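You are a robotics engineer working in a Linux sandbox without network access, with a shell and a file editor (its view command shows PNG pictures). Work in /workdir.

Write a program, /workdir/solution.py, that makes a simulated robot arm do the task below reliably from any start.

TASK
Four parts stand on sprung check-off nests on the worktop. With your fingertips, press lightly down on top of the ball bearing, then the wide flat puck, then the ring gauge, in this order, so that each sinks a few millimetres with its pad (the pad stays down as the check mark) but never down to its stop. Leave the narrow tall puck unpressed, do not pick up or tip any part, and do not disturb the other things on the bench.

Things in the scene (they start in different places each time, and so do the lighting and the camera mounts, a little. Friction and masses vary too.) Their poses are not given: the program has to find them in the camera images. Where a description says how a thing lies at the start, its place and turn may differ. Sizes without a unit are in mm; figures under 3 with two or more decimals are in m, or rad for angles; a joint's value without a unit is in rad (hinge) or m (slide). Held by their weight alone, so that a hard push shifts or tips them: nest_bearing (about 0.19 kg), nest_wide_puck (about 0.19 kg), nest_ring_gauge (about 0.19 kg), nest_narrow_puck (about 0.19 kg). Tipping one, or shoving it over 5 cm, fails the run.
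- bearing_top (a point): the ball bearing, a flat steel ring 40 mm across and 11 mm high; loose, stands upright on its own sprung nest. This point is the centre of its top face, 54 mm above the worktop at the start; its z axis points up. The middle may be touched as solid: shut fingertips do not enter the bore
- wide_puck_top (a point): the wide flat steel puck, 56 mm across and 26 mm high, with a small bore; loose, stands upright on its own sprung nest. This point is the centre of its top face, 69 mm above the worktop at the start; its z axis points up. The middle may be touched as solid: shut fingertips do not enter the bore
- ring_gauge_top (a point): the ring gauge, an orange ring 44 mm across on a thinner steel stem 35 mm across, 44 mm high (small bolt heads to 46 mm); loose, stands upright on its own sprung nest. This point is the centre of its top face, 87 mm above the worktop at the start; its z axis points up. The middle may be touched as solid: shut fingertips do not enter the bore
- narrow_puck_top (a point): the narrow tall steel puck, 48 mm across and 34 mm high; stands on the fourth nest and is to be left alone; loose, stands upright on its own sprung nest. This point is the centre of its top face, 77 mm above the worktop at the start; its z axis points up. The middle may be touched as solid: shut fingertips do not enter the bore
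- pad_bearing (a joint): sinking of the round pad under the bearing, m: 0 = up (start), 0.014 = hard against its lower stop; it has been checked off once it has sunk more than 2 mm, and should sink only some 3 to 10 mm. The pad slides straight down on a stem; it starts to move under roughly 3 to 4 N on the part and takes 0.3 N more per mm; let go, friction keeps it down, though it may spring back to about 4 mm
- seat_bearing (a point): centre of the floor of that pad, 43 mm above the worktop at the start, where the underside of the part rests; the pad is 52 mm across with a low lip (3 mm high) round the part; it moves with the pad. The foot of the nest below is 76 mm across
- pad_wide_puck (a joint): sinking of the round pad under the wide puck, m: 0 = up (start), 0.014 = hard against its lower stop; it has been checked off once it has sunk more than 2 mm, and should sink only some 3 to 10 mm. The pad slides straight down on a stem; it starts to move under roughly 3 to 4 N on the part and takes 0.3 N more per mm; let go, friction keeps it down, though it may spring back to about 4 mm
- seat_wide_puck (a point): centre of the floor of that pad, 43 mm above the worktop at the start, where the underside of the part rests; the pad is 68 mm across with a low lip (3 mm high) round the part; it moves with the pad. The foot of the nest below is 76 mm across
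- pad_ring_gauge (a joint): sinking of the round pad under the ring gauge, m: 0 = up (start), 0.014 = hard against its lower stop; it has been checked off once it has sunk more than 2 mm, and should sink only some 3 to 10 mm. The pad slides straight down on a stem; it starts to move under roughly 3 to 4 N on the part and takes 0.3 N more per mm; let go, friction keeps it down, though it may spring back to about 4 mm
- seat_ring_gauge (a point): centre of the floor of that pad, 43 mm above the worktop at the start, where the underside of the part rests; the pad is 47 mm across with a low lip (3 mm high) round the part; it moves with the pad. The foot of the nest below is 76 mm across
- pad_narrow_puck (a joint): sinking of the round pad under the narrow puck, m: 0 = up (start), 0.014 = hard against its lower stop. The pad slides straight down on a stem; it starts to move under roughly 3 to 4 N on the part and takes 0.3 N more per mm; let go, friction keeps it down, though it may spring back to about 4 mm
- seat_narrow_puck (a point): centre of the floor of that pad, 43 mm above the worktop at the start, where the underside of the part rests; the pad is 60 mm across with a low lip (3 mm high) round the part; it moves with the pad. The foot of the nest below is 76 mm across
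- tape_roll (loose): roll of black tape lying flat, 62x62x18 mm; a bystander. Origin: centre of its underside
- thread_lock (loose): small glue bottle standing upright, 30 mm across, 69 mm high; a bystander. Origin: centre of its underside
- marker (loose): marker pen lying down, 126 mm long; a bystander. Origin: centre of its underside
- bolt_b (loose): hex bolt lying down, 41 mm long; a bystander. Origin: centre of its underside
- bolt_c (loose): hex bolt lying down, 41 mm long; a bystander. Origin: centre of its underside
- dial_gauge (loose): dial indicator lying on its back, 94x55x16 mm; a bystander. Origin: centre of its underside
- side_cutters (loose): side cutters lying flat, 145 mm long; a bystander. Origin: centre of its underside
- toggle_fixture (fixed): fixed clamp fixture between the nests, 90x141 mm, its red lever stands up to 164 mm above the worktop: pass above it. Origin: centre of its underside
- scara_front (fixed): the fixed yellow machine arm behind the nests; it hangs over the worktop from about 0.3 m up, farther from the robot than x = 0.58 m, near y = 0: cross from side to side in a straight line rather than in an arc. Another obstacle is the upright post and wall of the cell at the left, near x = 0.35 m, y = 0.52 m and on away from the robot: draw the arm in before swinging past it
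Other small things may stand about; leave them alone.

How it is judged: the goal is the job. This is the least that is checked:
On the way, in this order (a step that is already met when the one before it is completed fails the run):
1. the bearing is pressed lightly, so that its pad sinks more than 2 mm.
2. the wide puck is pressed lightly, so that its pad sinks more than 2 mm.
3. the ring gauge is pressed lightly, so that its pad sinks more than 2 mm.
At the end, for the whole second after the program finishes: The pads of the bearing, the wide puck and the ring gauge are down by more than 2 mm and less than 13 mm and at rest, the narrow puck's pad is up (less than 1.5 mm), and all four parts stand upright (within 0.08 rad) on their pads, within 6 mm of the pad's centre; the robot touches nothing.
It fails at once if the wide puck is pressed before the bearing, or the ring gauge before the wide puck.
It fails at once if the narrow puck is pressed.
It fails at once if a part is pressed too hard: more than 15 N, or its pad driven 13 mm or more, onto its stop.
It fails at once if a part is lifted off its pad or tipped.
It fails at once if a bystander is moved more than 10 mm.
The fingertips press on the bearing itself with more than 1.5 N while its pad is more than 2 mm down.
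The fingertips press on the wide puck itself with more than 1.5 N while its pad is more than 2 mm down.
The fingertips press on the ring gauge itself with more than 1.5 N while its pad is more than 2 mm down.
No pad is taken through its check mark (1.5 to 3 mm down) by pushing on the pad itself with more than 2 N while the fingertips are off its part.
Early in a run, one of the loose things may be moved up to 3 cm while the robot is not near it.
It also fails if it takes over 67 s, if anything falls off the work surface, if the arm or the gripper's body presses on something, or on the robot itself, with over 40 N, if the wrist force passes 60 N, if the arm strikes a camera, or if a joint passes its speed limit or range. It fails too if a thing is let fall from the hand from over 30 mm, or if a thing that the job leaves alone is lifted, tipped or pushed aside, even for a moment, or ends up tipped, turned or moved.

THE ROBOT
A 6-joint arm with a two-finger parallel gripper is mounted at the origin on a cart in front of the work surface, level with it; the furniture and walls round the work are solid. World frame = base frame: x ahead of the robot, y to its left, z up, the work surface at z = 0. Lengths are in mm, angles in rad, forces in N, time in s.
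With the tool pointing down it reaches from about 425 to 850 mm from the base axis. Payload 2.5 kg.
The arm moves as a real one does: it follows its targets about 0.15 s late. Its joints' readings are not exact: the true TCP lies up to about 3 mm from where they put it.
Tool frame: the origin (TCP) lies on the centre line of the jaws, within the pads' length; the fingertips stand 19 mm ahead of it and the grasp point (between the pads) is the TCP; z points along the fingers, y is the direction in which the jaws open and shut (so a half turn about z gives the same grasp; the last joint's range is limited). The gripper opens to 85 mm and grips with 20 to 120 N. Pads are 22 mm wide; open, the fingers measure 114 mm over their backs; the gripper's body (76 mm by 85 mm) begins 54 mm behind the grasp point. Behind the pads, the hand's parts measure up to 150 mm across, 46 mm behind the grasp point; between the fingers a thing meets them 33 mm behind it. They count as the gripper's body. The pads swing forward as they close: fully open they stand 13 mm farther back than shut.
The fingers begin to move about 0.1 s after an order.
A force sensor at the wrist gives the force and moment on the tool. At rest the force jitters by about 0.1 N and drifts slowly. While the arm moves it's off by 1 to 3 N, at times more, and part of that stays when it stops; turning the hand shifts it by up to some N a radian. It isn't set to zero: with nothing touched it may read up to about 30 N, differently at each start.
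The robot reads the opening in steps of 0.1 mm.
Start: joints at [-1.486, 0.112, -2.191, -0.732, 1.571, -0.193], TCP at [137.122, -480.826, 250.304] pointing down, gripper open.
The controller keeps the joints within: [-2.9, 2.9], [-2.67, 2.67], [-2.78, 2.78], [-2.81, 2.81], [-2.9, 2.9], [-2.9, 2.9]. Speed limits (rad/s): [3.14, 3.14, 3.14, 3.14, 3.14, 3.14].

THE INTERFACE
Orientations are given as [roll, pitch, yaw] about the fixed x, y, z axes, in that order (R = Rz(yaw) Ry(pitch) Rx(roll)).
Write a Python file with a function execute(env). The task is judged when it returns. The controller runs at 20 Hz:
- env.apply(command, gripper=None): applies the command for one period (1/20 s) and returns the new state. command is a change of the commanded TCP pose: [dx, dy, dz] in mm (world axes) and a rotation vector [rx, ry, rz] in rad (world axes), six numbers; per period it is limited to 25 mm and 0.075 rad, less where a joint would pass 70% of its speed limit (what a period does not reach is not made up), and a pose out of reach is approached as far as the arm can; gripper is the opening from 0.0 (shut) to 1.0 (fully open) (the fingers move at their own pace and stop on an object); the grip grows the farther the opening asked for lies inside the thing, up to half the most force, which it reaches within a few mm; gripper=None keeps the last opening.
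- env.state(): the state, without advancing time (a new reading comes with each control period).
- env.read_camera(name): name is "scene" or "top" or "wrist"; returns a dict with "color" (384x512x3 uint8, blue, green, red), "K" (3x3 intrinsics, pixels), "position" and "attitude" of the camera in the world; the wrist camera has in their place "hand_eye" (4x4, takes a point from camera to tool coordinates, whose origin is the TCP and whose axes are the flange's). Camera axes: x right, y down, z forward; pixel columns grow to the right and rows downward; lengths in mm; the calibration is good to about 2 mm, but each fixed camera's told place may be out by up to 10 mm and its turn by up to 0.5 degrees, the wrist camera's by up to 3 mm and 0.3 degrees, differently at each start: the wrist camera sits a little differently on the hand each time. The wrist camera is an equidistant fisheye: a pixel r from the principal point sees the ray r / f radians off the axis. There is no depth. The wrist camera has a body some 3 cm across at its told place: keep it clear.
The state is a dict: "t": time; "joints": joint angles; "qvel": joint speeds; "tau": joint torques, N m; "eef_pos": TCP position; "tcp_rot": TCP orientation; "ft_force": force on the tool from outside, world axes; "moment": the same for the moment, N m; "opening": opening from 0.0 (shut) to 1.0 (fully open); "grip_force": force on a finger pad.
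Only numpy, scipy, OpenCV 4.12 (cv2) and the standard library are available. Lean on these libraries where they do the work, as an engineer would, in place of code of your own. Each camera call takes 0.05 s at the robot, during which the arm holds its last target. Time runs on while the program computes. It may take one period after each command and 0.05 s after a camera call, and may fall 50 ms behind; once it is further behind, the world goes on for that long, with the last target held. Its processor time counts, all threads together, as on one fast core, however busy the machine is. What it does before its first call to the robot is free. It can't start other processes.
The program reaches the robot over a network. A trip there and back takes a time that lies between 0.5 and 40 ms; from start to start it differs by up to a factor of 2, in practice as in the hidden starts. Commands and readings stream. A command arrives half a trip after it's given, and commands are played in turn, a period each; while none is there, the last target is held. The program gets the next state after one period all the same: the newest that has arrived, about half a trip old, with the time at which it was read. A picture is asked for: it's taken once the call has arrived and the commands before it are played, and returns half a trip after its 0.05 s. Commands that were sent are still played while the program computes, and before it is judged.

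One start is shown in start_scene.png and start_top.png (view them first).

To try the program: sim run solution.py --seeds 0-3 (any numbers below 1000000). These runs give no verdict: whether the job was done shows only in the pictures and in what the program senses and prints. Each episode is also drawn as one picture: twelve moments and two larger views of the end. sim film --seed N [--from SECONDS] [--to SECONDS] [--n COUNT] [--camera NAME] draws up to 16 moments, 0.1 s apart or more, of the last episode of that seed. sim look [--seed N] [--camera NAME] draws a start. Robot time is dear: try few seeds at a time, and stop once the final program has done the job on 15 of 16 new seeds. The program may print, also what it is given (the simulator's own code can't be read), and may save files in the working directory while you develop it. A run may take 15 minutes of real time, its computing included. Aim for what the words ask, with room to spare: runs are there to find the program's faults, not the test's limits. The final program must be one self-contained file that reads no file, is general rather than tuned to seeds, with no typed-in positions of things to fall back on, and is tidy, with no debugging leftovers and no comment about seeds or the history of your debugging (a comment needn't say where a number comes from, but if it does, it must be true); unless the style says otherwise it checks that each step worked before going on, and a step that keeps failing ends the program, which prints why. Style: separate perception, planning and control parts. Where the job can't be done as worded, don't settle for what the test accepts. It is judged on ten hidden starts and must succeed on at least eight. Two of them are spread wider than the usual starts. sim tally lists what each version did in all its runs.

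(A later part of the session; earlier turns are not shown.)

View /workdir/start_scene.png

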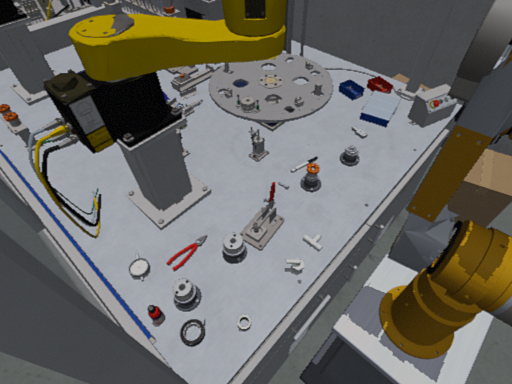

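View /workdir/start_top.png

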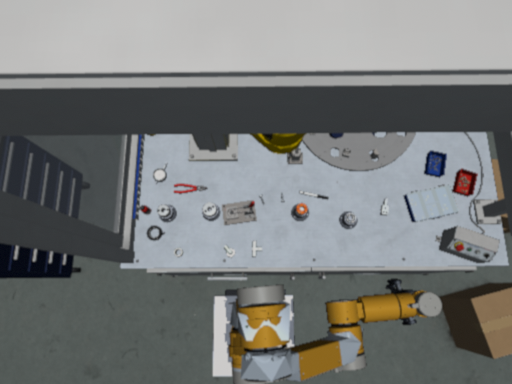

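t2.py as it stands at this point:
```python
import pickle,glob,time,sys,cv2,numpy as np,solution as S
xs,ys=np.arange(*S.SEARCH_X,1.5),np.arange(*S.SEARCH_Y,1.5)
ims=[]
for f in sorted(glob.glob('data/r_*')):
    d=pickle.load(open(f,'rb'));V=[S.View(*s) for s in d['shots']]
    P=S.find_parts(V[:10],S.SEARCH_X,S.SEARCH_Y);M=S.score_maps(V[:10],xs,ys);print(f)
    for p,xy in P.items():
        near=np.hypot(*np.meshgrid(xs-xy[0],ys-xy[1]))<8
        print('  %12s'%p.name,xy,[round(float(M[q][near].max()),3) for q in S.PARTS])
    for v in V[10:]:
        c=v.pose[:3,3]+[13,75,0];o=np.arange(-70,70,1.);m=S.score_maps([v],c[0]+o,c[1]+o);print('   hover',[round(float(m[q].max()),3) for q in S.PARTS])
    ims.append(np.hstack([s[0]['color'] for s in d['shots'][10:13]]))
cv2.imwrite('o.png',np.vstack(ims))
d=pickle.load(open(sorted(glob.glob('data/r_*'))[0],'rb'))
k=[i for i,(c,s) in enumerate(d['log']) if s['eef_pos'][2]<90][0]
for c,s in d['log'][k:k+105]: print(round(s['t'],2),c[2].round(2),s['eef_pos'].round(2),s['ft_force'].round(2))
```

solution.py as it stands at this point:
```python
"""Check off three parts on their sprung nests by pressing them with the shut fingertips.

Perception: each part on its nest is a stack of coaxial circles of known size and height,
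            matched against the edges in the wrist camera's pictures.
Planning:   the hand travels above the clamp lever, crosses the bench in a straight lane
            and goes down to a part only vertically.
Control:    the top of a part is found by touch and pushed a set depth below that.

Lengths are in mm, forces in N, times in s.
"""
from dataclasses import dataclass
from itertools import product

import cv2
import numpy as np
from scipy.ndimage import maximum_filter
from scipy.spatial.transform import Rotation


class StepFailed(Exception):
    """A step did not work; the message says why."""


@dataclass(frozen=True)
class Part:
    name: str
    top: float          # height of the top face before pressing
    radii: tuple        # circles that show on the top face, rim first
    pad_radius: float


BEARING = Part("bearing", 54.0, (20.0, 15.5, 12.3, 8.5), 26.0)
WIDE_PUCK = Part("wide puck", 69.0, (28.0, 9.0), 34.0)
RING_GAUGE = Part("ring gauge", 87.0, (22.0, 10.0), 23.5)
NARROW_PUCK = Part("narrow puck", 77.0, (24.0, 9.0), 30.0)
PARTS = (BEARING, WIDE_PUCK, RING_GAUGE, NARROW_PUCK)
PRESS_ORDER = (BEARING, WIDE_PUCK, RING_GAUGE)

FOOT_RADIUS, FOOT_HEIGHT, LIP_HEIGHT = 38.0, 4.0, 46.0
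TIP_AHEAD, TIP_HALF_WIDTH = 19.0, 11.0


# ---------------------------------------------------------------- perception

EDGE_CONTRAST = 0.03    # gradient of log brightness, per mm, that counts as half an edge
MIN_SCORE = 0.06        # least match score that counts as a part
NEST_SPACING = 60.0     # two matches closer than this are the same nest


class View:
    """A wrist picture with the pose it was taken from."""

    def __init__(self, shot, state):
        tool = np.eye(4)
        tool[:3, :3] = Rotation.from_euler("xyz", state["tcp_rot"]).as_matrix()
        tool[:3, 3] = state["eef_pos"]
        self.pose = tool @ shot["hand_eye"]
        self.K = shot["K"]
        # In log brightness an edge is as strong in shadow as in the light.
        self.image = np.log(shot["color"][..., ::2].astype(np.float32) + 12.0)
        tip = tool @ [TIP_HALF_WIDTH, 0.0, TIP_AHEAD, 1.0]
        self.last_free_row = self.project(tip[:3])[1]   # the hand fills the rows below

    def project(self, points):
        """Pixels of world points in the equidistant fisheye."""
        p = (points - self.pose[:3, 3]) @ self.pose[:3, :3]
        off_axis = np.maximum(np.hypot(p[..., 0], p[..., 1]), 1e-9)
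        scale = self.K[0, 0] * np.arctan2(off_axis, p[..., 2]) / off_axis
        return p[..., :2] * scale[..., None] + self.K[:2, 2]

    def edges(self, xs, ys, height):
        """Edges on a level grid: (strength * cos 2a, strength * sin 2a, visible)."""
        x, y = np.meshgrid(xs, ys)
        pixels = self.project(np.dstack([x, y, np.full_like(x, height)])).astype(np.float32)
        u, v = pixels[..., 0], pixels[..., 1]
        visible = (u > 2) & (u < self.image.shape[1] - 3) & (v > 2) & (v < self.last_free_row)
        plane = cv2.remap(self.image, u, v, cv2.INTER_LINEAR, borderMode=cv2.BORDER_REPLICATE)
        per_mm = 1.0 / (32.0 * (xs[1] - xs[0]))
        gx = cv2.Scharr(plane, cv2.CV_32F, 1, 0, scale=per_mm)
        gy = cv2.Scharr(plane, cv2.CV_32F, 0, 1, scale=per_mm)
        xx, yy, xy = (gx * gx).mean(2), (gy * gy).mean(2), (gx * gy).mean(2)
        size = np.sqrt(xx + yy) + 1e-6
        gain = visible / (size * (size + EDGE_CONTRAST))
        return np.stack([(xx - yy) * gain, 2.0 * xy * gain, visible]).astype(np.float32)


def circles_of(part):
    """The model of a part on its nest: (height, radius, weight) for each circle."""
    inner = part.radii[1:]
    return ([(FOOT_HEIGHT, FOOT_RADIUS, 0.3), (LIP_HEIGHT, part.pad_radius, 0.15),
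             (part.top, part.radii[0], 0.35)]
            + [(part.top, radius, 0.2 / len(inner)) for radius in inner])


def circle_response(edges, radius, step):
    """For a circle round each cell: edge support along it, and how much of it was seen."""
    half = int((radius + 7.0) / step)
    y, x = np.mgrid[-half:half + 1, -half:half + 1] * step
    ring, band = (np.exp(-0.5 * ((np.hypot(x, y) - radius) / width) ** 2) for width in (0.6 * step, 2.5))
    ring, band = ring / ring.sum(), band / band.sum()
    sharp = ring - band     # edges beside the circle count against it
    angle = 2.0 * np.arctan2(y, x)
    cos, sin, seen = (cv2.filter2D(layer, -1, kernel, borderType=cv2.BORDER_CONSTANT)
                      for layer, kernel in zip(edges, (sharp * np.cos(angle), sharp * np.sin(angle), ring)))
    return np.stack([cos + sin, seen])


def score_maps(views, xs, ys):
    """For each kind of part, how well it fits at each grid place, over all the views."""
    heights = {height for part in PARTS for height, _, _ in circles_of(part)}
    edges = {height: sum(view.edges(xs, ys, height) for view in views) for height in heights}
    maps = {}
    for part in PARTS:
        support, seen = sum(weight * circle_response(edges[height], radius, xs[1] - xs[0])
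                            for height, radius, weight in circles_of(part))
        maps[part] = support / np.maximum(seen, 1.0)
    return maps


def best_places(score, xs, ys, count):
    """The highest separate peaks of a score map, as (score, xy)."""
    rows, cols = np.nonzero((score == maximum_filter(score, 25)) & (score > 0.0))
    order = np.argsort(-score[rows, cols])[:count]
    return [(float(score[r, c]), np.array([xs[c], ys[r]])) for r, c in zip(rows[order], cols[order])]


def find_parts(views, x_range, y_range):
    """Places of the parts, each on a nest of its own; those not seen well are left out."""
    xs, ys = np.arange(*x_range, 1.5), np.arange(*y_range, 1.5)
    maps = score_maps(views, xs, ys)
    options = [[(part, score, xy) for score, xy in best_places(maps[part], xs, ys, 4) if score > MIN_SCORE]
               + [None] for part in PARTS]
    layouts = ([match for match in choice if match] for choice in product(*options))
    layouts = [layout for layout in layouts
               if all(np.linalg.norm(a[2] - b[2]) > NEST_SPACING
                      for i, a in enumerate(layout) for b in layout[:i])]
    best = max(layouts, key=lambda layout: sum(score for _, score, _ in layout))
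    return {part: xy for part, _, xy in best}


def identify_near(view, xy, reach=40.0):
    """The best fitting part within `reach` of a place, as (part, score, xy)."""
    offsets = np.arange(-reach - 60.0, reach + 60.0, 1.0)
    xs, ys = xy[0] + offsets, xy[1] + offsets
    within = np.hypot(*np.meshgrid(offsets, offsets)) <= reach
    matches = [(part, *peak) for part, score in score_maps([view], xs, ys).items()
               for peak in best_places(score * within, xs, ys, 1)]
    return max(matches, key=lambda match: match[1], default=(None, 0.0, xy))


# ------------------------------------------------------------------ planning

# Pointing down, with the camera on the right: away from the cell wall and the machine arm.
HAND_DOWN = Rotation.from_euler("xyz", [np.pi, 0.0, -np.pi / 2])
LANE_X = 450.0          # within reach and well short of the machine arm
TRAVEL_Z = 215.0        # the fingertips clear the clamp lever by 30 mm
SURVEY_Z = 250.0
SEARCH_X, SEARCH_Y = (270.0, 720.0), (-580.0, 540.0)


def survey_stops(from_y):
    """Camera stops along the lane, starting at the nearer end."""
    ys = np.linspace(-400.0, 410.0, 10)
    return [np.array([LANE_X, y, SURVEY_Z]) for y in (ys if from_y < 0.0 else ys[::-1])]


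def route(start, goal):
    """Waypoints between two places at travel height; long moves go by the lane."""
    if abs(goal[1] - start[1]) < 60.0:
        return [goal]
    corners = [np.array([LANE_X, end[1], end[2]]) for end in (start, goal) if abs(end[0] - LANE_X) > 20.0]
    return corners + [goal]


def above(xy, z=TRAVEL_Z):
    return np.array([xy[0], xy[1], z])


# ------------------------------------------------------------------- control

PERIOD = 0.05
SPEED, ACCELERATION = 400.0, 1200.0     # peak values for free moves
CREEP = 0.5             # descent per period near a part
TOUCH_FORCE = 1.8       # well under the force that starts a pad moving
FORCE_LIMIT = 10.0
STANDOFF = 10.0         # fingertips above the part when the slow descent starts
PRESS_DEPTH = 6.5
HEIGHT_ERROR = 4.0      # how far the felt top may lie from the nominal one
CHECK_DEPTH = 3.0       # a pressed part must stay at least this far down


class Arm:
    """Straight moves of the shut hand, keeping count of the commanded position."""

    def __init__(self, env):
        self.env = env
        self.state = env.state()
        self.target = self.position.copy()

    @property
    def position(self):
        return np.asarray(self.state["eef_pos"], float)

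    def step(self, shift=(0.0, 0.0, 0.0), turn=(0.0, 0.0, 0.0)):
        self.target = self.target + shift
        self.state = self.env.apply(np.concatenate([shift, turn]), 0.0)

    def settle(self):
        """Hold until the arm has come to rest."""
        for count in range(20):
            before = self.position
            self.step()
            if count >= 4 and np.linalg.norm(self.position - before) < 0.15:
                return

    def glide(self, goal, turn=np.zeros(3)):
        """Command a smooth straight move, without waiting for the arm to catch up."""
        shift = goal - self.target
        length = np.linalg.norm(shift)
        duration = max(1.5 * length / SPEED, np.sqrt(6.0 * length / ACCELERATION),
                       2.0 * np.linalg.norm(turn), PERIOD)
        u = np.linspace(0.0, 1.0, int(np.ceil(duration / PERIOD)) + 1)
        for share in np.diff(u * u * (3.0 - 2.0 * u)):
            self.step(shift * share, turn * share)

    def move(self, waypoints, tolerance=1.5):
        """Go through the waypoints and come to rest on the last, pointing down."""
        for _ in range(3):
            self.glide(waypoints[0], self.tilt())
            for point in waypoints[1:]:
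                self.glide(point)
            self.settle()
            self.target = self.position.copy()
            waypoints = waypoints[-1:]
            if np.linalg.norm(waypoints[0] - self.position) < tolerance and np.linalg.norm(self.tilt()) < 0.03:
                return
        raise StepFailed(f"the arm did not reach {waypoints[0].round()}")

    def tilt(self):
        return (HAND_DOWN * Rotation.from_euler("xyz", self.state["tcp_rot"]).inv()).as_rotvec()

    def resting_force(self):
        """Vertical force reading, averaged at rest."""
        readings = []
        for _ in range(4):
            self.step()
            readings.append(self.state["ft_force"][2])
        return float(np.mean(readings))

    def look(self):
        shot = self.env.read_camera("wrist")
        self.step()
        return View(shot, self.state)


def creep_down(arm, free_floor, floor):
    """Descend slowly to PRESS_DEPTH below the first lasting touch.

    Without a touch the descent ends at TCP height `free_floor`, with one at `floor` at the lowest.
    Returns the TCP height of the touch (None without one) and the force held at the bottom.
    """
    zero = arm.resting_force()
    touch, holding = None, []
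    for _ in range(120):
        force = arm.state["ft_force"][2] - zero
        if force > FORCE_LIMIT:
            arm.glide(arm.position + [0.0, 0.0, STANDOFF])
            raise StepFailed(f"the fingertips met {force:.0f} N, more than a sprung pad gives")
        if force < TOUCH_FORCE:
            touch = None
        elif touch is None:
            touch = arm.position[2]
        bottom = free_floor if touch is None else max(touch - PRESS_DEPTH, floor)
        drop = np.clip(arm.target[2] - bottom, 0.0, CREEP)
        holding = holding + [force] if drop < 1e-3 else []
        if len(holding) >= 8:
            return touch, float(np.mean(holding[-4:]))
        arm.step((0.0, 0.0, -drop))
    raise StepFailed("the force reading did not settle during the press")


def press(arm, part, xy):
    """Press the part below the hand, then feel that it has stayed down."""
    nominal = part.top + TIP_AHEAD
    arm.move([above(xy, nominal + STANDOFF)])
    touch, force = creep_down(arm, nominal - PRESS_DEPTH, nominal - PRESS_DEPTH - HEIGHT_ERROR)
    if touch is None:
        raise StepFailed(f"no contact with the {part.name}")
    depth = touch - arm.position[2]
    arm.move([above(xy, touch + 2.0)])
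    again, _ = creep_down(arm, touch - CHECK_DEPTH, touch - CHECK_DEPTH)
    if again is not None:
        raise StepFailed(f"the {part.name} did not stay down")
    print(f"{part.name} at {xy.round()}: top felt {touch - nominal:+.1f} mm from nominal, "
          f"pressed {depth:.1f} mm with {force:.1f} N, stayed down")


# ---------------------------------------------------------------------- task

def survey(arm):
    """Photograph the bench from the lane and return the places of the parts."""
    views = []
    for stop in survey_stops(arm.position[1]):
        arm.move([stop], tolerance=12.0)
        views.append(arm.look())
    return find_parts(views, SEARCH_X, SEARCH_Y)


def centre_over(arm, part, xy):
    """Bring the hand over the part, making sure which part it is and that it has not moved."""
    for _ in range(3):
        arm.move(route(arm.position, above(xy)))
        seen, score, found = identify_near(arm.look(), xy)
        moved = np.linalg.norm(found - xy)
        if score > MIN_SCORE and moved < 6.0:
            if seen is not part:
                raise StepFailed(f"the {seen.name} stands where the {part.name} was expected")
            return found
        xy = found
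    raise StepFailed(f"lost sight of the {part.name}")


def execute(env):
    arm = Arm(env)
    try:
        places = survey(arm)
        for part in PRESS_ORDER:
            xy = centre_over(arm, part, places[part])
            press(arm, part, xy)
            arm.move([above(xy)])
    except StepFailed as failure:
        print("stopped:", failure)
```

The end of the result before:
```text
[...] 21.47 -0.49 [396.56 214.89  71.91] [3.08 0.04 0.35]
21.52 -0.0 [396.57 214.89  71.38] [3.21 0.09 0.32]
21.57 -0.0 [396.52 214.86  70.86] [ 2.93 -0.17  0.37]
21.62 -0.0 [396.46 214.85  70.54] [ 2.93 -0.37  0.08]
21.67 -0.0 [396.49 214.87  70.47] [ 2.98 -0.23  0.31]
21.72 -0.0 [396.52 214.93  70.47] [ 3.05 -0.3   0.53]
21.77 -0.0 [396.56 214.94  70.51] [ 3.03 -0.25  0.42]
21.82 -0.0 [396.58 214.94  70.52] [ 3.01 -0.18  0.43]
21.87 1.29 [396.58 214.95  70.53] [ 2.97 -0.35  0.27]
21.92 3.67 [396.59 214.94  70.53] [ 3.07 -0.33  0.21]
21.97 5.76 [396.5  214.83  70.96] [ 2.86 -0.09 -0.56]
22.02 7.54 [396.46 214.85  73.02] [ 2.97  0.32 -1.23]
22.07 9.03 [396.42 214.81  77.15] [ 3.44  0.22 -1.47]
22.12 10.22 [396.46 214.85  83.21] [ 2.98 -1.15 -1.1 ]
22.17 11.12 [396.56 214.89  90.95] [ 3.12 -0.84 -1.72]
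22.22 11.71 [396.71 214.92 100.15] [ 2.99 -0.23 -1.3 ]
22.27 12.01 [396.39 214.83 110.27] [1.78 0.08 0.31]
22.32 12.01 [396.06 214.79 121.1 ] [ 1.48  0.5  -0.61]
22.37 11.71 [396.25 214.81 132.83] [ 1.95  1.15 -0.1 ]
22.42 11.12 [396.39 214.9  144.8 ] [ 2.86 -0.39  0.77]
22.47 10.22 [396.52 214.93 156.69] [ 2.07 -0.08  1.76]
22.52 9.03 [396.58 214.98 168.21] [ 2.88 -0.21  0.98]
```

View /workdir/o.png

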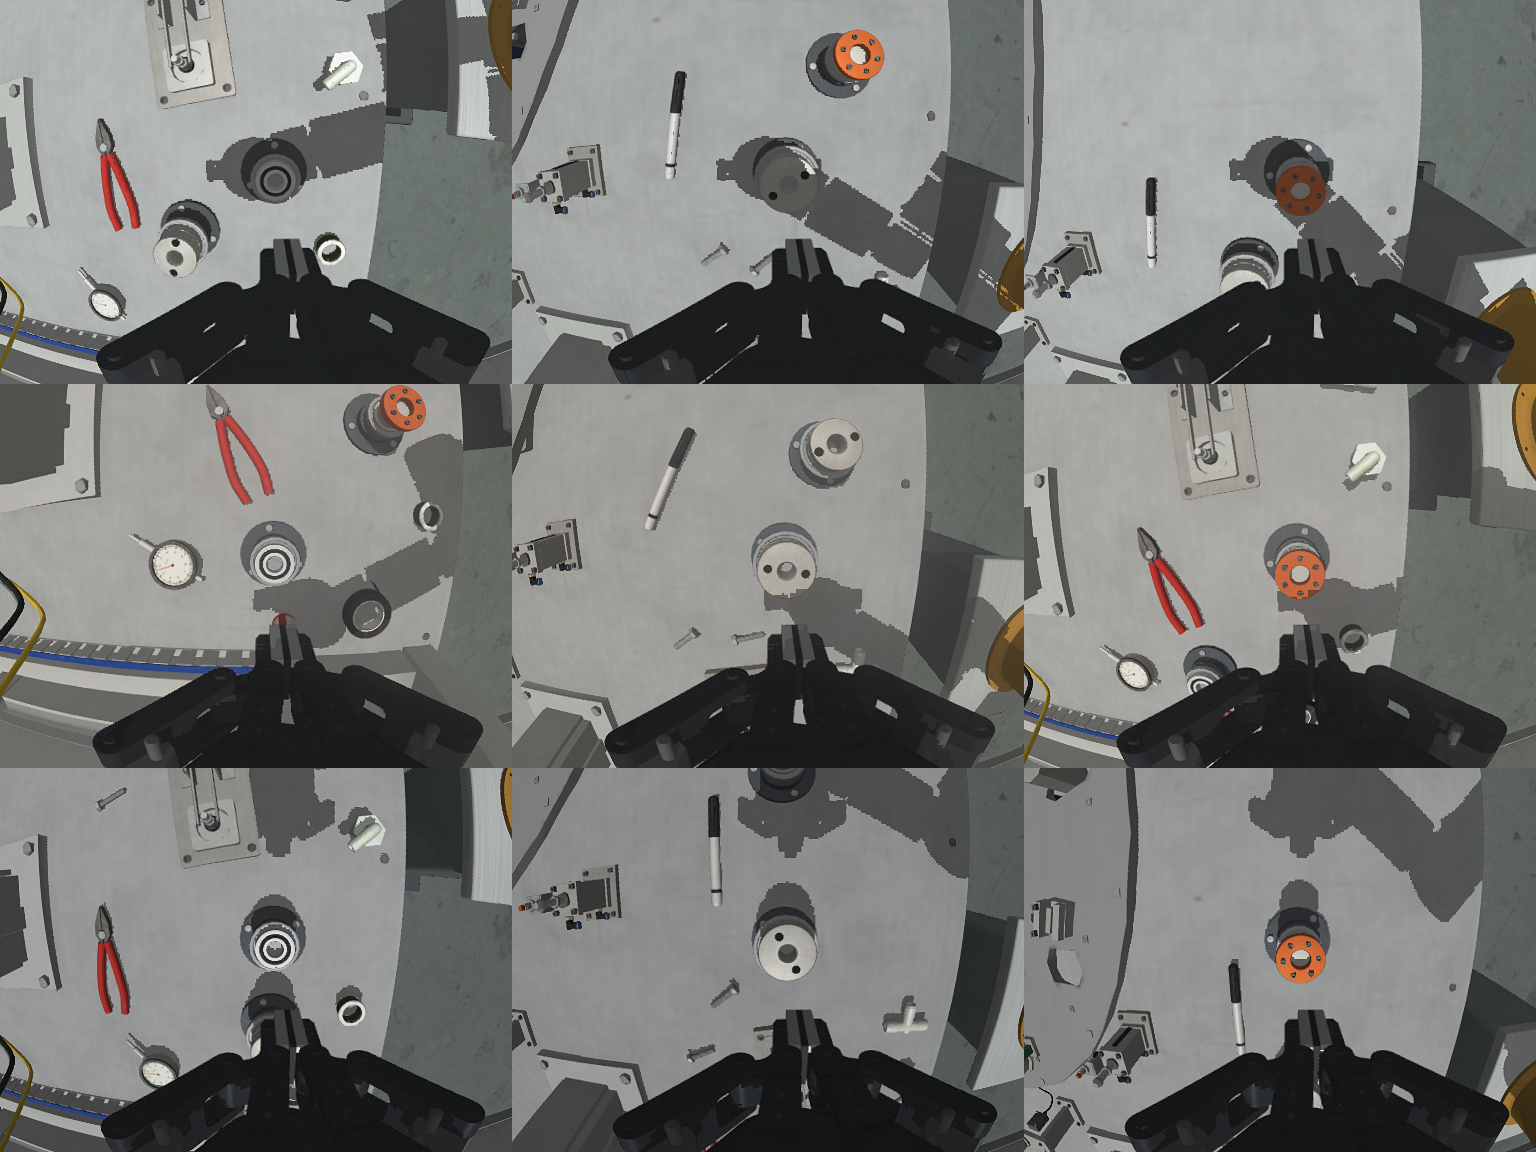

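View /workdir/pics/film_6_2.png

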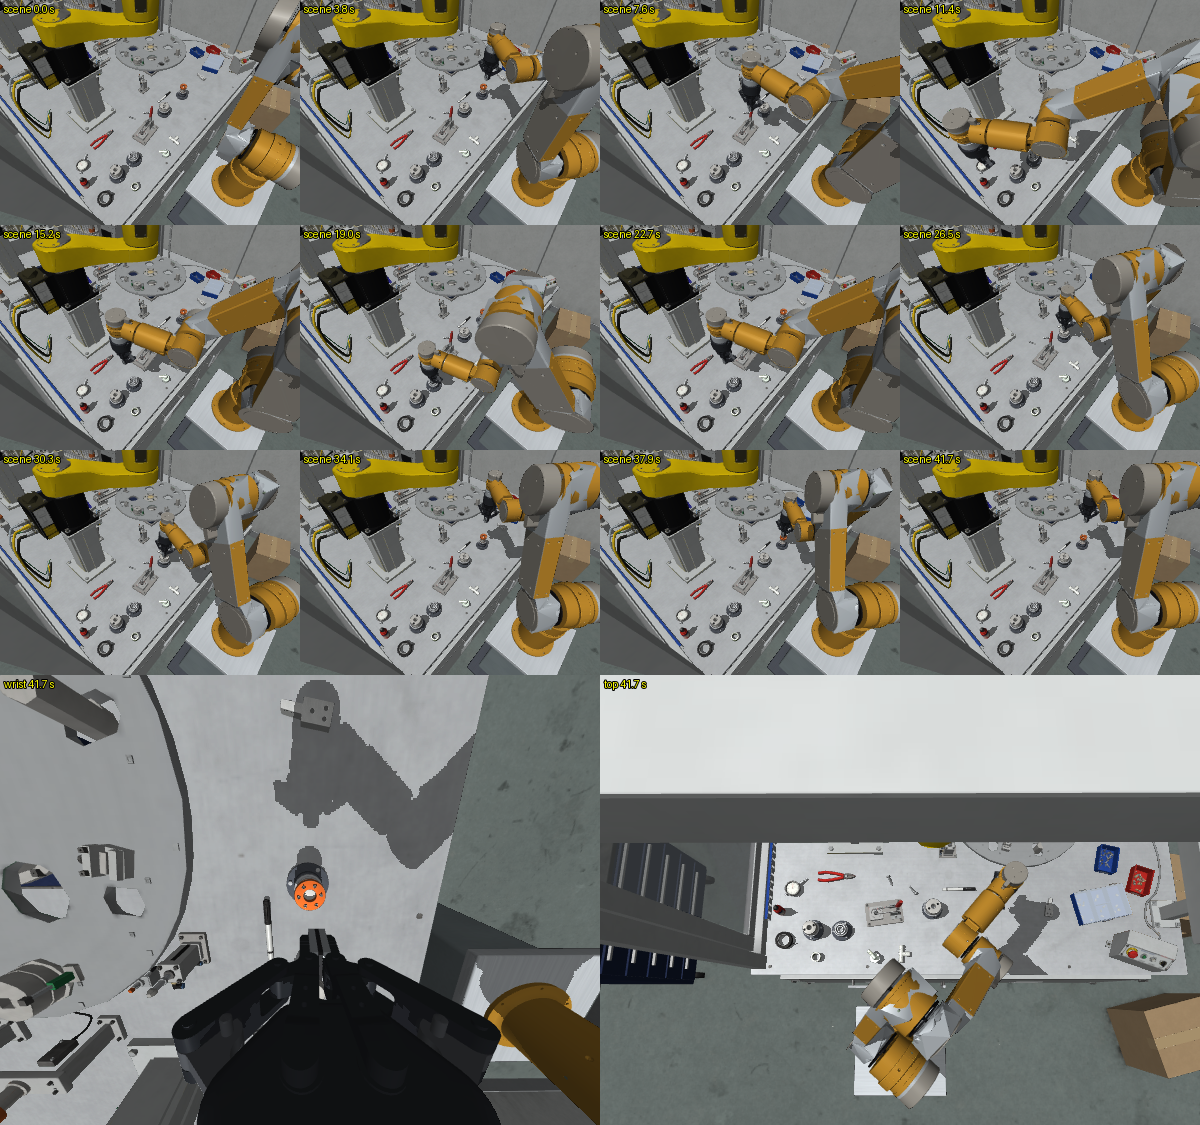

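```bash
cd /workdir; sim film --seed 2 --from 17.5 --to 21.5 --n 6 --camera wrist; cat > t3.py <<'E'
import pickle,glob,cv2,numpy as np,solution as S
prof={};foot=[]
rs=np.arange(6,42,.5);a=np.linspace(0,2*np.pi,120,endpoint=False)
def resp(v,xy,z):
    o=np.arange(-50,50.1,.5);e=v.edges(xy[0]+o,xy[1]+o,z)
    u=(100+2*rs[:,None]*np.cos(a)).astype('f');w=(100+2*rs[:,None]*np.sin(a)).astype('f')
    return (cv2.remap(e[0],u,w,1)*np.cos(2*a)+cv2.remap(e[1],u,w,1)*np.sin(2*a)).mean(1)
for f in sorted(glob.glob('data/r_*')):
    d=pickle.load(open(f,'rb'));V=[S.View(*s) for s in d['shots']]
    P=S.find_parts(V[:10],S.SEARCH_X,S.SEARCH_Y)
    for p,xy in P.items():
        for v in V:
            if -70<xy[1]-v.pose[1,3]<90:
                q,s,c=S.identify_near(v,xy,8)
                if q is not p: print('confused',p.name,q.name,s);continue
                prof.setdefault(p.name,[]).append(resp(v,c,p.top))
                prof.setdefault(p.name+' lip',[]).append(resp(v,c,46.))
                for z in(0.,4.,8.): prof.setdefault('foot%d'%z,[]).append(resp(v,c,z))
from scipy.signal import find_peaks
for k,v in prof.items():
    m=np.mean(v,0);print(k,len(v),[(float(rs[i]),round(float(m[i]),2)) for i in find_peaks(m,prominence=.03)[0]])
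E
python3 t3.py; ls -t pics|head -2
```

```text
picture: /workdir/pics/part_0_2.png
confused narrow puck ring gauge 0.19783328473567963
bearing 8 [(6.5, 0.37), (9.0, 0.72), (12.0, 0.88), (15.5, 0.9), (19.5, 0.71), (25.0, 0.57)]
bearing lip 8 [(10.5, 0.69), (14.5, 0.73), (18.0, 0.62), (22.5, 0.52), (25.5, 0.73)]
foot0 32 [(23.0, 0.26), (38.5, 0.55)]
foot4 32 [(24.0, 0.29), (38.5, 0.58)]
foot8 32 [(24.5, 0.31), (38.0, 0.56)]
wide puck 8 [(9.5, 0.75), (22.0, 0.07), (27.5, 0.62)]
wide puck lip 8 [(7.0, 0.47), (34.0, 0.49)]
ring gauge 10 [(9.5, 0.8), (22.0, 0.82)]
ring gauge lip 10 [(18.0, 0.31), (20.5, 0.35), (23.0, 0.43), (37.5, 0.2)]
narrow puck 6 [(9.5, 0.78), (13.5, 0.09), (23.5, 0.63)]
narrow puck lip 6 [(21.5, 0.26), (24.0, 0.32), (30.0, 0.57)]
part_0_2.png
film_6_3.png
```

View /workdir/pics/part_0_2.png

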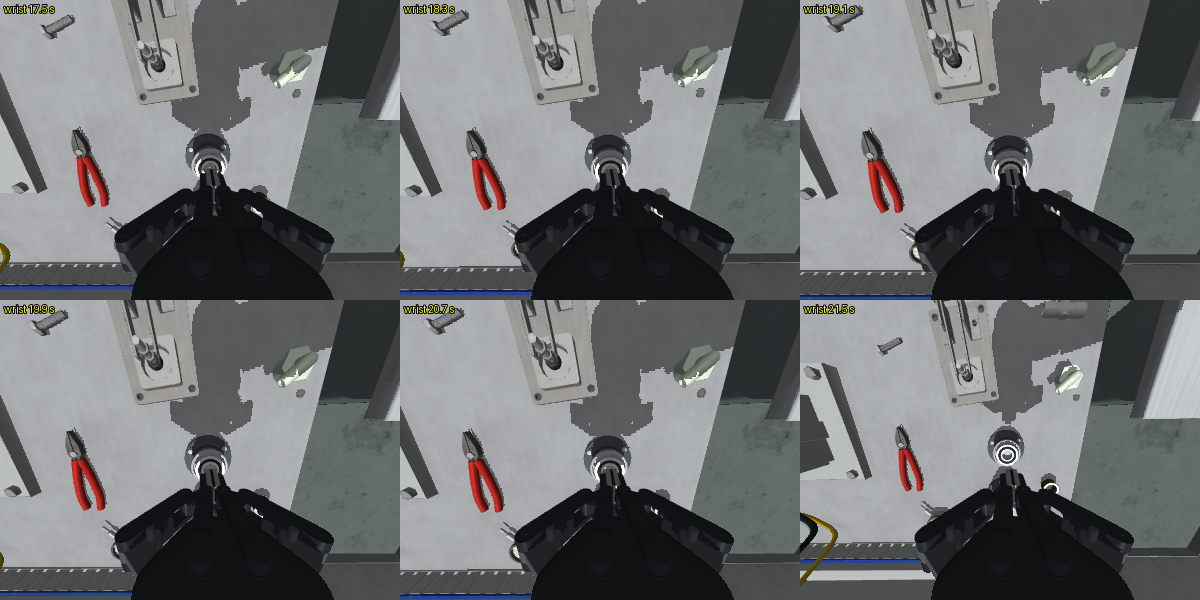

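```bash
cd /workdir; python3 - <<'E'
s=open('solution.py').read()
def rep(a,b):
    global s
    assert s.count(a)==1,a
    s=s.replace(a,b)
def between(a,b,new):
    global s
    i=s.index(a);j=s.index(b,i) if b else len(s)
    s=s[:i]+new+s[j:]
rep("    pad_radius: float\n","    pad_radius: float\n    orange: bool = False\n")
rep("(20.0, 15.5, 12.3, 8.5)","(20.0, 15.5, 12.0, 9.0)")
rep("(28.0, 9.0)","(28.0, 9.5)");rep("(24.0, 9.0)","(24.0, 9.5)");rep("(22.0, 10.0), 23.5)","(22.0, 9.5), 23.5, orange=True)")
rep("MIN_SCORE = 0.06        # least match score that counts as a part\n",
"""ORANGE_RATIO = 0.7      # log of red over blue above which a pixel is orange
ORANGE_WEIGHT = 0.1     # what an orange top adds to the gauge's score, and takes from the others'
CANDIDATE_SCORE = 0.04  # least score worth a closer look
SURE_SCORE = 0.08       # least score, seen from directly above, to press on
""")
rep("score > MIN_SCORE]\n               + [None] for part in PARTS]","score > CANDIDATE_SCORE]\n               + [None] for part in parts]") 
rep('''    def edges(self, xs, ys, height):
        """Edges on a level grid: (strength * cos 2a, strength * sin 2a, visible)."""''','''    def features(self, xs, ys, height):
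        """Layers on a level grid: edge strength times cos and sin of twice its angle, visible, orange."""''')
rep("        return np.stack([(xx - yy) * gain, 2.0 * xy * gain, visible]).astype(np.float32)",
"""        orange = visible & (plane[..., 1] - plane[..., 0] > ORANGE_RATIO)
        return np.stack([(xx - yy) * gain, 2.0 * xy * gain, visible, orange]).astype(np.float32)""")
rep("        # In log brightness an edge is as strong in shadow as in the light.","        # Blue and red, as logarithms: an edge is then as strong in shadow as in the light.")
between("def circle_response","def best_places",'''def ring_kernel(radius, width, step):
    """A ring of unit weight with a Gaussian profile, and the polar angle of its cells."""
    half = int((radius + 7.0) / step)
    y, x = np.mgrid[-half:half + 1, -half:half + 1] * step
    ring = np.exp(-0.5 * ((np.hypot(x, y) - radius) / width) ** 2)
    return ring / ring.sum(), np.arctan2(y, x)


def correlate(layer, kernel):
    return cv2.filter2D(layer, -1, kernel, borderType=cv2.BORDER_CONSTANT)


def circle_response(layers, radius, step):
    """For a circle round each cell: edge support along it, and how much of it was seen."""
    ring, angle = ring_kernel(radius, 0.6 * step, step)
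    sharp = ring - ring_kernel(radius, 2.5, step)[0]    # edges beside the circle count against it
    support = correlate(layers[0], sharp * np.cos(2.0 * angle)) + correlate(layers[1], sharp * np.sin(2.0 * angle))
    return np.stack([support, correlate(layers[2], ring)])


def score_maps(views, xs, ys):
    """For each kind of part, how well it fits at each grid place, over all the views."""
    step = xs[1] - xs[0]
    heights = {height for part in PARTS for height, _, _ in circles_of(part)}
    layers = {height: sum(view.features(xs, ys, height) for view in views) for height in heights}
    maps = {}
    for part in PARTS:
        support, seen = sum(weight * circle_response(layers[height], radius, step)
                            for height, radius, weight in circles_of(part))
        orange = correlate(layers[part.top][3], ring_kernel(np.mean(part.radii), 2.5, step)[0])
        colour = ORANGE_WEIGHT * (orange - 0.5 * seen if part.orange else -orange)
        maps[part] = (support + colour) / np.maximum(seen, 1.0)
    return maps


''')
between("def find_parts","def identify_near",'''def find_parts(views, x_range, y_range, known):
    """Places of the parts, each on a nest of its own; those not seen well are left out.

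    `known` holds the places of parts that need not be looked for.
    """
    xs, ys = np.arange(*x_range, 1.5), np.arange(*y_range, 1.5)
    maps = score_maps(views, xs, ys)

    def options(part):
        if part in known:
            return [(part, 0.0, known[part])]
        peaks = best_places(maps[part], xs, ys, 4)
        return [(part, score, xy) for score, xy in peaks if score > CANDIDATE_SCORE] + [None]

    def spaced(layout):
        return all(np.linalg.norm(a[2] - b[2]) > NEST_SPACING for a, b in combinations(layout, 2))

    layouts = ([match for match in choice if match] for choice in product(*map(options, PARTS)))
    best = max(filter(spaced, layouts), key=lambda layout: sum(score for _, score, _ in layout))
    return {part: xy for part, _, xy in best}


''')
rep("from itertools import product","from itertools import combinations, product")
rep("STANDOFF = 10.0 ","STANDOFF = 12.0 ")
rep("HEIGHT_ERROR = 4.0 ","HEIGHT_ERROR = 4.5 ")
rep("            self.target = self.position.copy()\n            waypoints = waypoints[-1:]\n","            if np.linalg.norm(self.target - self.position) > 1.5:   # the count has drifted\n                self.target = self.position.copy()\n            waypoints = waypoints[-1:]\n")
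rep("tolerance=1.5","tolerance=2.0")
between("def creep_down",None,'''def creep_down(arm, top, free_depth, press_depth):
    """Descend slowly on a surface expected at TCP height `top`.

    The descent ends `press_depth` below the first lasting touch or, without a touch,
    `free_depth` below `top`. Returns the TCP height of the touch (None without one)
    and the force held at the bottom.
    """
    zero = arm.resting_force()
    touch, holding = None, []
    for _ in range(120):
        force = arm.state["ft_force"][2] - zero
        if force < TOUCH_FORCE:
            touch = None
        elif touch is None:
            touch = arm.position[2]
        if force > FORCE_LIMIT:
            raise StepFailed(f"the fingertips met {force:.0f} N, more than a sprung pad gives")
        if touch is not None and touch > top + HEIGHT_ERROR:
            raise StepFailed(f"the fingertips met something {touch - top:.0f} mm too high")
        bottom = top - free_depth if touch is None else max(touch, top - HEIGHT_ERROR) - press_depth
        drop = np.clip(arm.target[2] - bottom, 0.0, CREEP)
        holding = holding + [force] if drop < 1e-3 else []
        if len(holding) >= 8:
            return touch, float(np.mean(holding[-4:]))
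        arm.step((0.0, 0.0, -drop))
    raise StepFailed("the force reading did not settle")


def lift_off(arm, height):
    """Rise slowly, so that the fingertips do not drag the part as they leave it."""
    while arm.target[2] < height:
        arm.step((0.0, 0.0, CREEP))
    arm.settle()


def press(arm, part, xy):
    """Press the part below the hand, then feel that it has stayed down."""
    nominal = part.top + TIP_AHEAD
    arm.move([above(xy, nominal + STANDOFF)])
    touch, force = creep_down(arm, nominal, PRESS_DEPTH, PRESS_DEPTH)
    if touch is None:
        raise StepFailed(f"no contact with the {part.name}")
    depth = touch - arm.position[2]
    lift_off(arm, touch)
    if creep_down(arm, touch, CHECK_DEPTH, 0.0)[0] is not None:
        raise StepFailed(f"the {part.name} did not stay down")
    print(f"{part.name} at {xy.round()}: top felt {touch - nominal:+.1f} mm from nominal, "
          f"pressed {depth:.1f} mm with {force:.1f} N, stayed down")


def withdraw(arm):
    """Rise straight up to travel height."""
    if arm.target[2] < TRAVEL_Z - 5.0:
        arm.move([above(arm.target)])


# ---------------------------------------------------------------------- task

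ATTEMPTS = 3


def survey(arm, known):
    """Photograph the bench from the lane and return the places of the parts."""
    views = []
    for stop in survey_stops(arm.position[1]):
        arm.move([stop] if views else route(arm.position, stop), tolerance=12.0)
        views.append(arm.look())
    return find_parts(views, SEARCH_X, SEARCH_Y, known)


def centre_over(arm, part, xy):
    """Bring the hand over the part and return its place, or None if it is not there."""
    for _ in range(3):
        arm.move(route(arm.position, above(xy)))
        seen, score, found = identify_near(arm.look(), xy)
        if np.linalg.norm(found - xy) < 6.0:
            return found if seen is part and score > SURE_SCORE else None
        xy = found
    return None


def check_off(arm, part, places, done):
    """Find and press one part, with retries; keeps `places` up to date."""
    for _ in range(ATTEMPTS):
        try:
            if part not in places:
                places.update(survey(arm, done))
            xy = centre_over(arm, part, places.pop(part)) if part in places else None
            if xy is None:
                raise StepFailed(f"could not find the {part.name}")
            places[part] = xy
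            press(arm, part, xy)
            return xy
        except StepFailed as failure:
            print(f"attempt failed: {failure}")
        finally:
            withdraw(arm)
    raise StepFailed(f"the {part.name} was not checked off in {ATTEMPTS} attempts")


def execute(env):
    arm = Arm(env)
    places, done = {}, {}
    try:
        for part in PRESS_ORDER:
            done[part] = check_off(arm, part, places, done)
    except StepFailed as failure:
        print(f"stopped: {failure}")
''')
# the first leg from the start pose needs no detour; only legs from beyond the lane or short of it do
open('solution.py','w').write(s)
E
sed -i 's/S.SEARCH_Y);M/S.SEARCH_Y,{});M/; /^d=pickle/,$d' t2.py
cat >> t2.py <<'E'
E
sed -i "s|^    for v in V\[10:\]:|    far=np.all([np.hypot(*np.meshgrid(xs-xy[0],ys-xy[1]))>50 for xy in P.values()],0);print('   elsewhere',[round(float(M[q][far].max()),3) for q in S.PARTS])\n&|" t2.py; python3 t2.py
```

```text
data/r_1799222794516.pkl
       bearing [397.5 215. ] [0.094, 0.058, 0.005, 0.049]
     wide puck [ 475.5 -175. ] [0.03, 0.1, -0.006, 0.054]
    ring gauge [ 415.5 -298. ] [-0.005, 0.006, 0.215, 0.044]
   narrow puck [501.  288.5] [0.045, 0.077, 0.043, 0.137]
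   elsewhere [0.06, 0.085, 0.024, 0.036]
   hover [0.176, 0.091, 0.038, 0.069]
   hover [0.047, 0.151, 0.02, 0.06]
   hover [0.039, 0.048, 0.265, 0.106]
data/r_1799222794719.pkl
       bearing [517.5 368. ] [0.095, 0.062, 0.005, 0.042]
     wide puck [ 441. -157.] [0.026, 0.118, -0.001, 0.056]
    ring gauge [399. 209.] [0.014, 0.03, 0.198, 0.059]
   narrow puck [ 397.5 -274. ] [0.039, 0.057, 0.026, 0.13]
   elsewhere [0.071, 0.062, 0.041, 0.057]
   hover [0.146, 0.071, 0.02, 0.085]
   hover [0.055, 0.19, 0.037, 0.067]
   hover [0.028, 0.046, 0.279, 0.11]
data/r_1799222795250.pkl
       bearing [423.  225.5] [0.102, 0.065, 0.025, 0.061]
     wide puck [ 505.5 -115. ] [0.026, 0.137, -0.017, 0.072]
    ring gauge [ 510. -310.] [-0.008, 0.019, 0.225, 0.053]
   narrow puck [423. 332.] [0.044, 0.092, 0.07, 0.143]
   elsewhere [0.075, 0.061, 0.024, 0.05]
   hover [0.135, 0.063, 0.04, 0.079]
   hover [0.05, 0.203, 0.019, 0.109]
   hover [0.058, 0.044, 0.303, 0.109]
```

```bash
cd /workdir; cat > t4.py <<'E'
import pickle,glob,cv2,numpy as np,solution as S
xs,ys=np.arange(*S.SEARCH_X,1.5),np.arange(*S.SEARCH_Y,1.5)
ims=[]
for f in sorted(glob.glob('data/r_*'))[:3]:
    d=pickle.load(open(f,'rb'));V=[S.View(*s) for s in d['shots']]
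    M=S.score_maps(V[:10],xs,ys)
    for p in S.PARTS[:2]: print(p.name,[(round(s,3),tuple(x.round().astype(int).tolist())) for s,x in S.best_places(M[p],xs,ys,6)])
    ims.append(np.hstack([np.clip(M[p].T[::-1,::-1]*2000,0,255) for p in S.PARTS[:2]]))
cv2.imwrite('o.png',np.vstack(ims))
E
python3 t4.py
```

View /workdir/o.png

```text
bearing [(0.094, (398, 215)), (0.06, (436, 420)), (0.045, (500, 288)), (0.034, (472, 408)), (0.033, (471, 450)), (0.032, (628, 407))]
wide puck [(0.1, (476, -175)), (0.085, (438, 416)), (0.077, (500, 288)), (0.058, (398, 215)), (0.039, (510, 456)), (0.039, (472, 407))]
bearing [(0.095, (518, 368)), (0.071, (404, 431)), (0.039, (399, -274)), (0.027, (711, -181)), (0.026, (442, -157)), (0.026, (453, 485))]
wide puck [(0.118, (441, -157)), (0.062, (408, 425)), (0.062, (516, 368)), (0.057, (398, -276)), (0.037, (326, 462)), (0.032, (303, 446))]
bearing [(0.102, (423, 226)), (0.075, (393, 428)), (0.044, (424, 332)), (0.039, (570, 408)), (0.033, (270, 293)), (0.028, (326, 458))]
wide puck [(0.137, (506, -115)), (0.092, (424, 332)), (0.065, (423, 224)), (0.061, (398, 422)), (0.034, (573, 395)), (0.034, (399, 396))]
[ WARN:0@5.631] global loadsave.cpp:1063 imwrite_ Unsupported depth image for selected encoder is fallbacked to CV_8U.
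```

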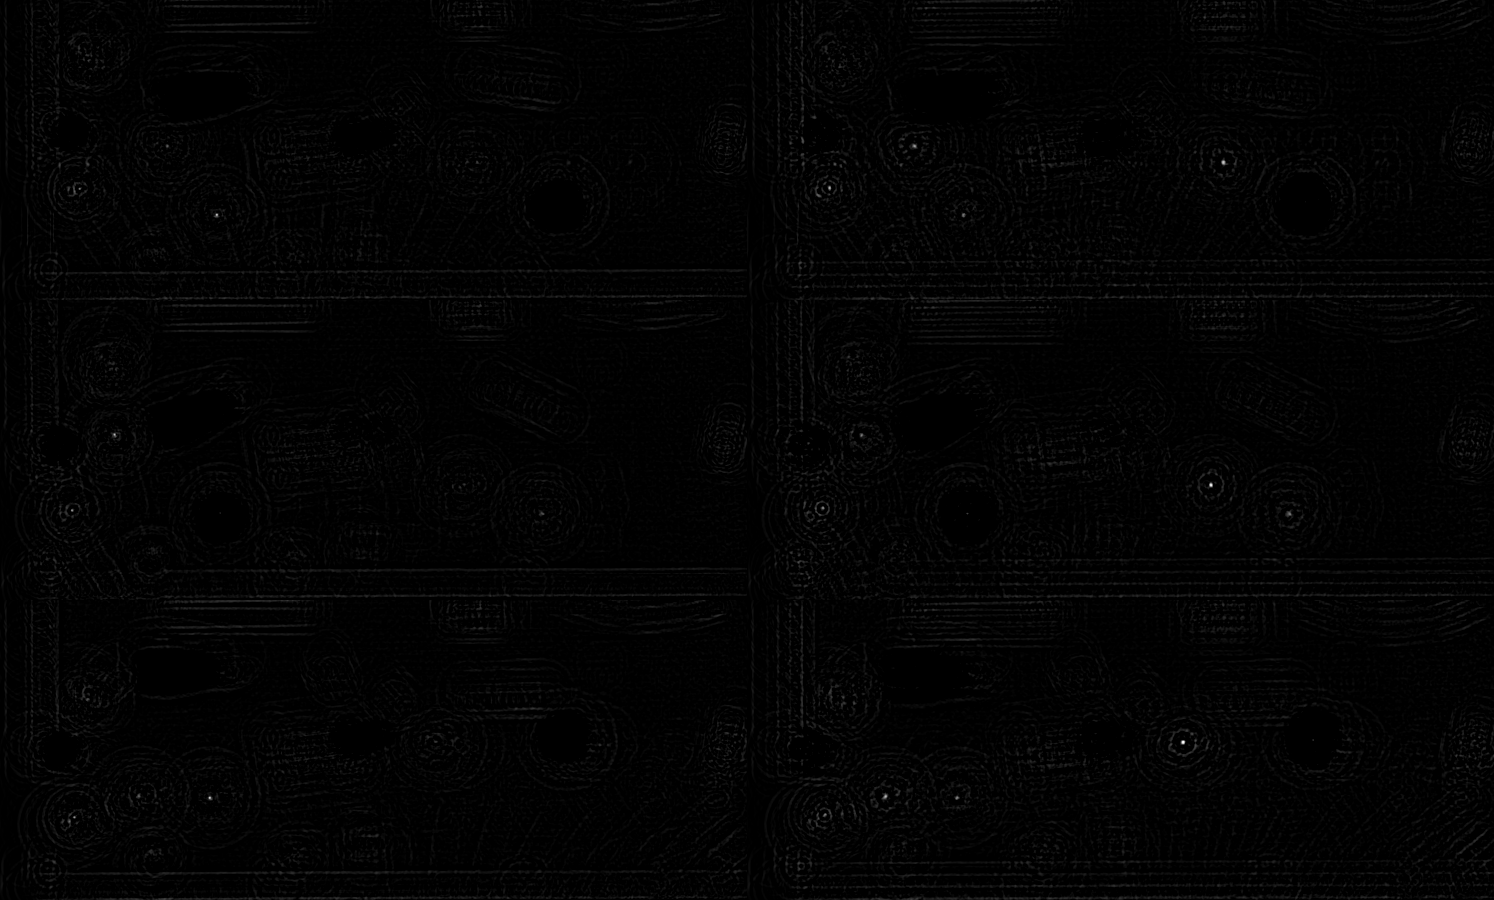

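```bash
cd /workdir; python3 - <<'E'
s=open('solution.py').read()
def rep(a,b):
    global s
    assert s.count(a)==1,a
    s=s.replace(a,b)
i=s.index("def circle_response");j=s.index("def score_maps")
s=s[:i]+'''def edge_support(layers, kernel, angle):
    """Weighted strength of the edges that run round the kernel's centre."""
    return correlate(layers[0], kernel * np.cos(2.0 * angle)) + correlate(layers[1], kernel * np.sin(2.0 * angle))


def circle_response(layers, radius, step):
    """For a circle round each cell: edge support along it, and how much of it was seen."""
    ring, angle = ring_kernel(radius, 0.6 * step, step)
    sharp = ring - ring_kernel(radius, 2.5, step)[0]    # edges beside the circle count against it
    return np.stack([edge_support(layers, sharp, angle), correlate(layers[2], ring)])


def bore_presence(layers, radius, step):
    """From 0 to 1: whether a bore shows round each cell. Rules out rings such as the tape roll."""
    ring, angle = ring_kernel(radius, step, step)
    support = edge_support(layers, ring, angle) / np.maximum(correlate(layers[2], ring), 0.5)
    return np.clip(support / BORE_SUPPORT, 0.0, 1.0)


'''+s[j:]
rep("        maps[part] = (support + colour) / np.maximum(seen, 1.0)","        bore = bore_presence(layers[part.top], part.radii[-1], step)\n        maps[part] = bore * (support + colour) / np.maximum(seen, 1.0)")
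rep("CANDIDATE_SCORE = 0.04 ","BORE_SUPPORT = 0.4      # edge support from which a bore counts in full\nCANDIDATE_SCORE = 0.04 ")
rep("rim first","from rim to bore")
open('solution.py','w').write(s)
E
python3 t2.py; cat > t5.py <<'E'
import pickle,glob,cv2,numpy as np,solution as S,sys
from scipy.spatial.transform import Rotation as Ro
from multiprocessing import Pool
cv2.setNumThreads(1)
def job(a):
    f,k=a;rng=np.random.default_rng(k)
    d=pickle.load(open(f,'rb'));V=[S.View(*s) for s in d['shots'][:10]];P=S.find_parts(V,S.SEARCH_X,S.SEARCH_Y,{});out=[]
    for _ in range(3):
        E=np.eye(4);u=rng.normal(size=(2,3));u/=np.linalg.norm(u,axis=1)[:,None];E[:3,3]=3*u[0];E[:3,:3]=Ro.from_rotvec(u[1]*.005).as_matrix()
        g=rng.choice([.5,.7,1.3,1.5])*rng.uniform(.9,1.1,3)
        W=[S.View(dict(c,hand_eye=c['hand_eye']@E,color=np.clip(c['color']*g+rng.normal(0,2,c['color'].shape),0,255).astype('u1')),s) for c,s in d['shots']]
        Q=S.find_parts(W[:10],S.SEARCH_X,S.SEARCH_Y,{})
        ok=[p in Q and np.linalg.norm(Q[p]-P[p])<8 for p in S.PARTS]
        h=[]
        for v in W[10:]:
            c=v.pose[:2,3]+[13,75];p=min(P,key=lambda p:np.linalg.norm(P[p]-c))
            if v.pose[2,3]<320 or np.linalg.norm(P[p]-c)>15: continue
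            q,sc,_=S.identify_near(v,P[p]);h.append((q is p,round(sc,2)))
        out.append((all(ok) or ok,g.round(1).tolist(),h))
    return out
fs=sorted(glob.glob('data/r_*'))
for r in Pool(4).map(job,[(f,i*10+k) for i,f in enumerate(fs) for k in range(int(sys.argv[1]))]):
    for o in r: print(o)
E
OMP_NUM_THREADS=1 python3 t5.py 2
```

```text
data/r_1799222794516.pkl
       bearing [397.5 215. ] [0.094, 0.058, 0.001, 0.048]
     wide puck [ 475.5 -175. ] [0.029, 0.1, -0.0, 0.051]
    ring gauge [ 415.5 -298. ] [-0.0, 0.003, 0.215, 0.044]
   narrow puck [501.  288.5] [0.015, 0.072, 0.043, 0.137]
   elsewhere [0.024, 0.058, 0.024, 0.022]
   hover [0.176, 0.091, 0.029, 0.069]
   hover [0.013, 0.139, 0.008, 0.042]
   hover [0.019, 0.026, 0.265, 0.106]
data/r_1799222794719.pkl
       bearing [517.5 368. ] [0.095, 0.062, 0.002, 0.042]
     wide puck [ 441. -157.] [0.024, 0.118, -0.0, 0.056]
    ring gauge [399. 209.] [0.003, 0.028, 0.198, 0.059]
   narrow puck [ 397.5 -274. ] [0.008, 0.057, 0.025, 0.13]
   elsewhere [0.019, 0.025, 0.041, 0.036]
   hover [0.146, 0.071, 0.018, 0.078]
   hover [0.025, 0.19, 0.019, 0.067]
   hover [0.008, 0.029, 0.279, 0.11]
data/r_1799222795250.pkl
       bearing [423.  225.5] [0.102, 0.065, 0.02, 0.061]
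     wide puck [ 505.5 -115. ] [0.026, 0.137, -0.0, 0.072]
    ring gauge [ 510. -310.] [-0.0, 0.014, 0.225, 0.053]
   narrow puck [423. 332.] [0.015, 0.092, 0.07, 0.143]
   elsewhere [0.024, 0.028, 0.024, 0.045]
   hover [0.135, 0.063, 0.04, 0.063]
   hover [0.048, 0.203, 0.012, 0.109]
   hover [0.01, 0.041, 0.303, 0.109]
(True, [1.4, 1.3, 1.4], [])
(True, [1.3, 1.3, 1.4], [])
(True, [0.5, 0.5, 0.5], [])
(True, [0.7, 0.7, 0.6], [])
(True, [1.4, 1.4, 1.4], [])
(True, [1.3, 1.3, 1.3], [])
(True, [0.7, 0.7, 0.8], [])
(True, [1.2, 1.2, 1.4], [])
(True, [0.5, 0.5, 0.5], [])
(True, [1.2, 1.4, 1.3], [])
(True, [0.5, 0.5, 0.5], [])
(True, [1.6, 1.6, 1.4], [])
(True, [0.5, 0.5, 0.5], [])
(True, [0.5, 0.5, 0.5], [])
(True, [1.4, 1.2, 1.3], [])
(True, [0.5, 0.5, 0.5], [])
(True, [0.8, 0.7, 0.7], [])
(True, [1.4, 1.3, 1.4], [])
```

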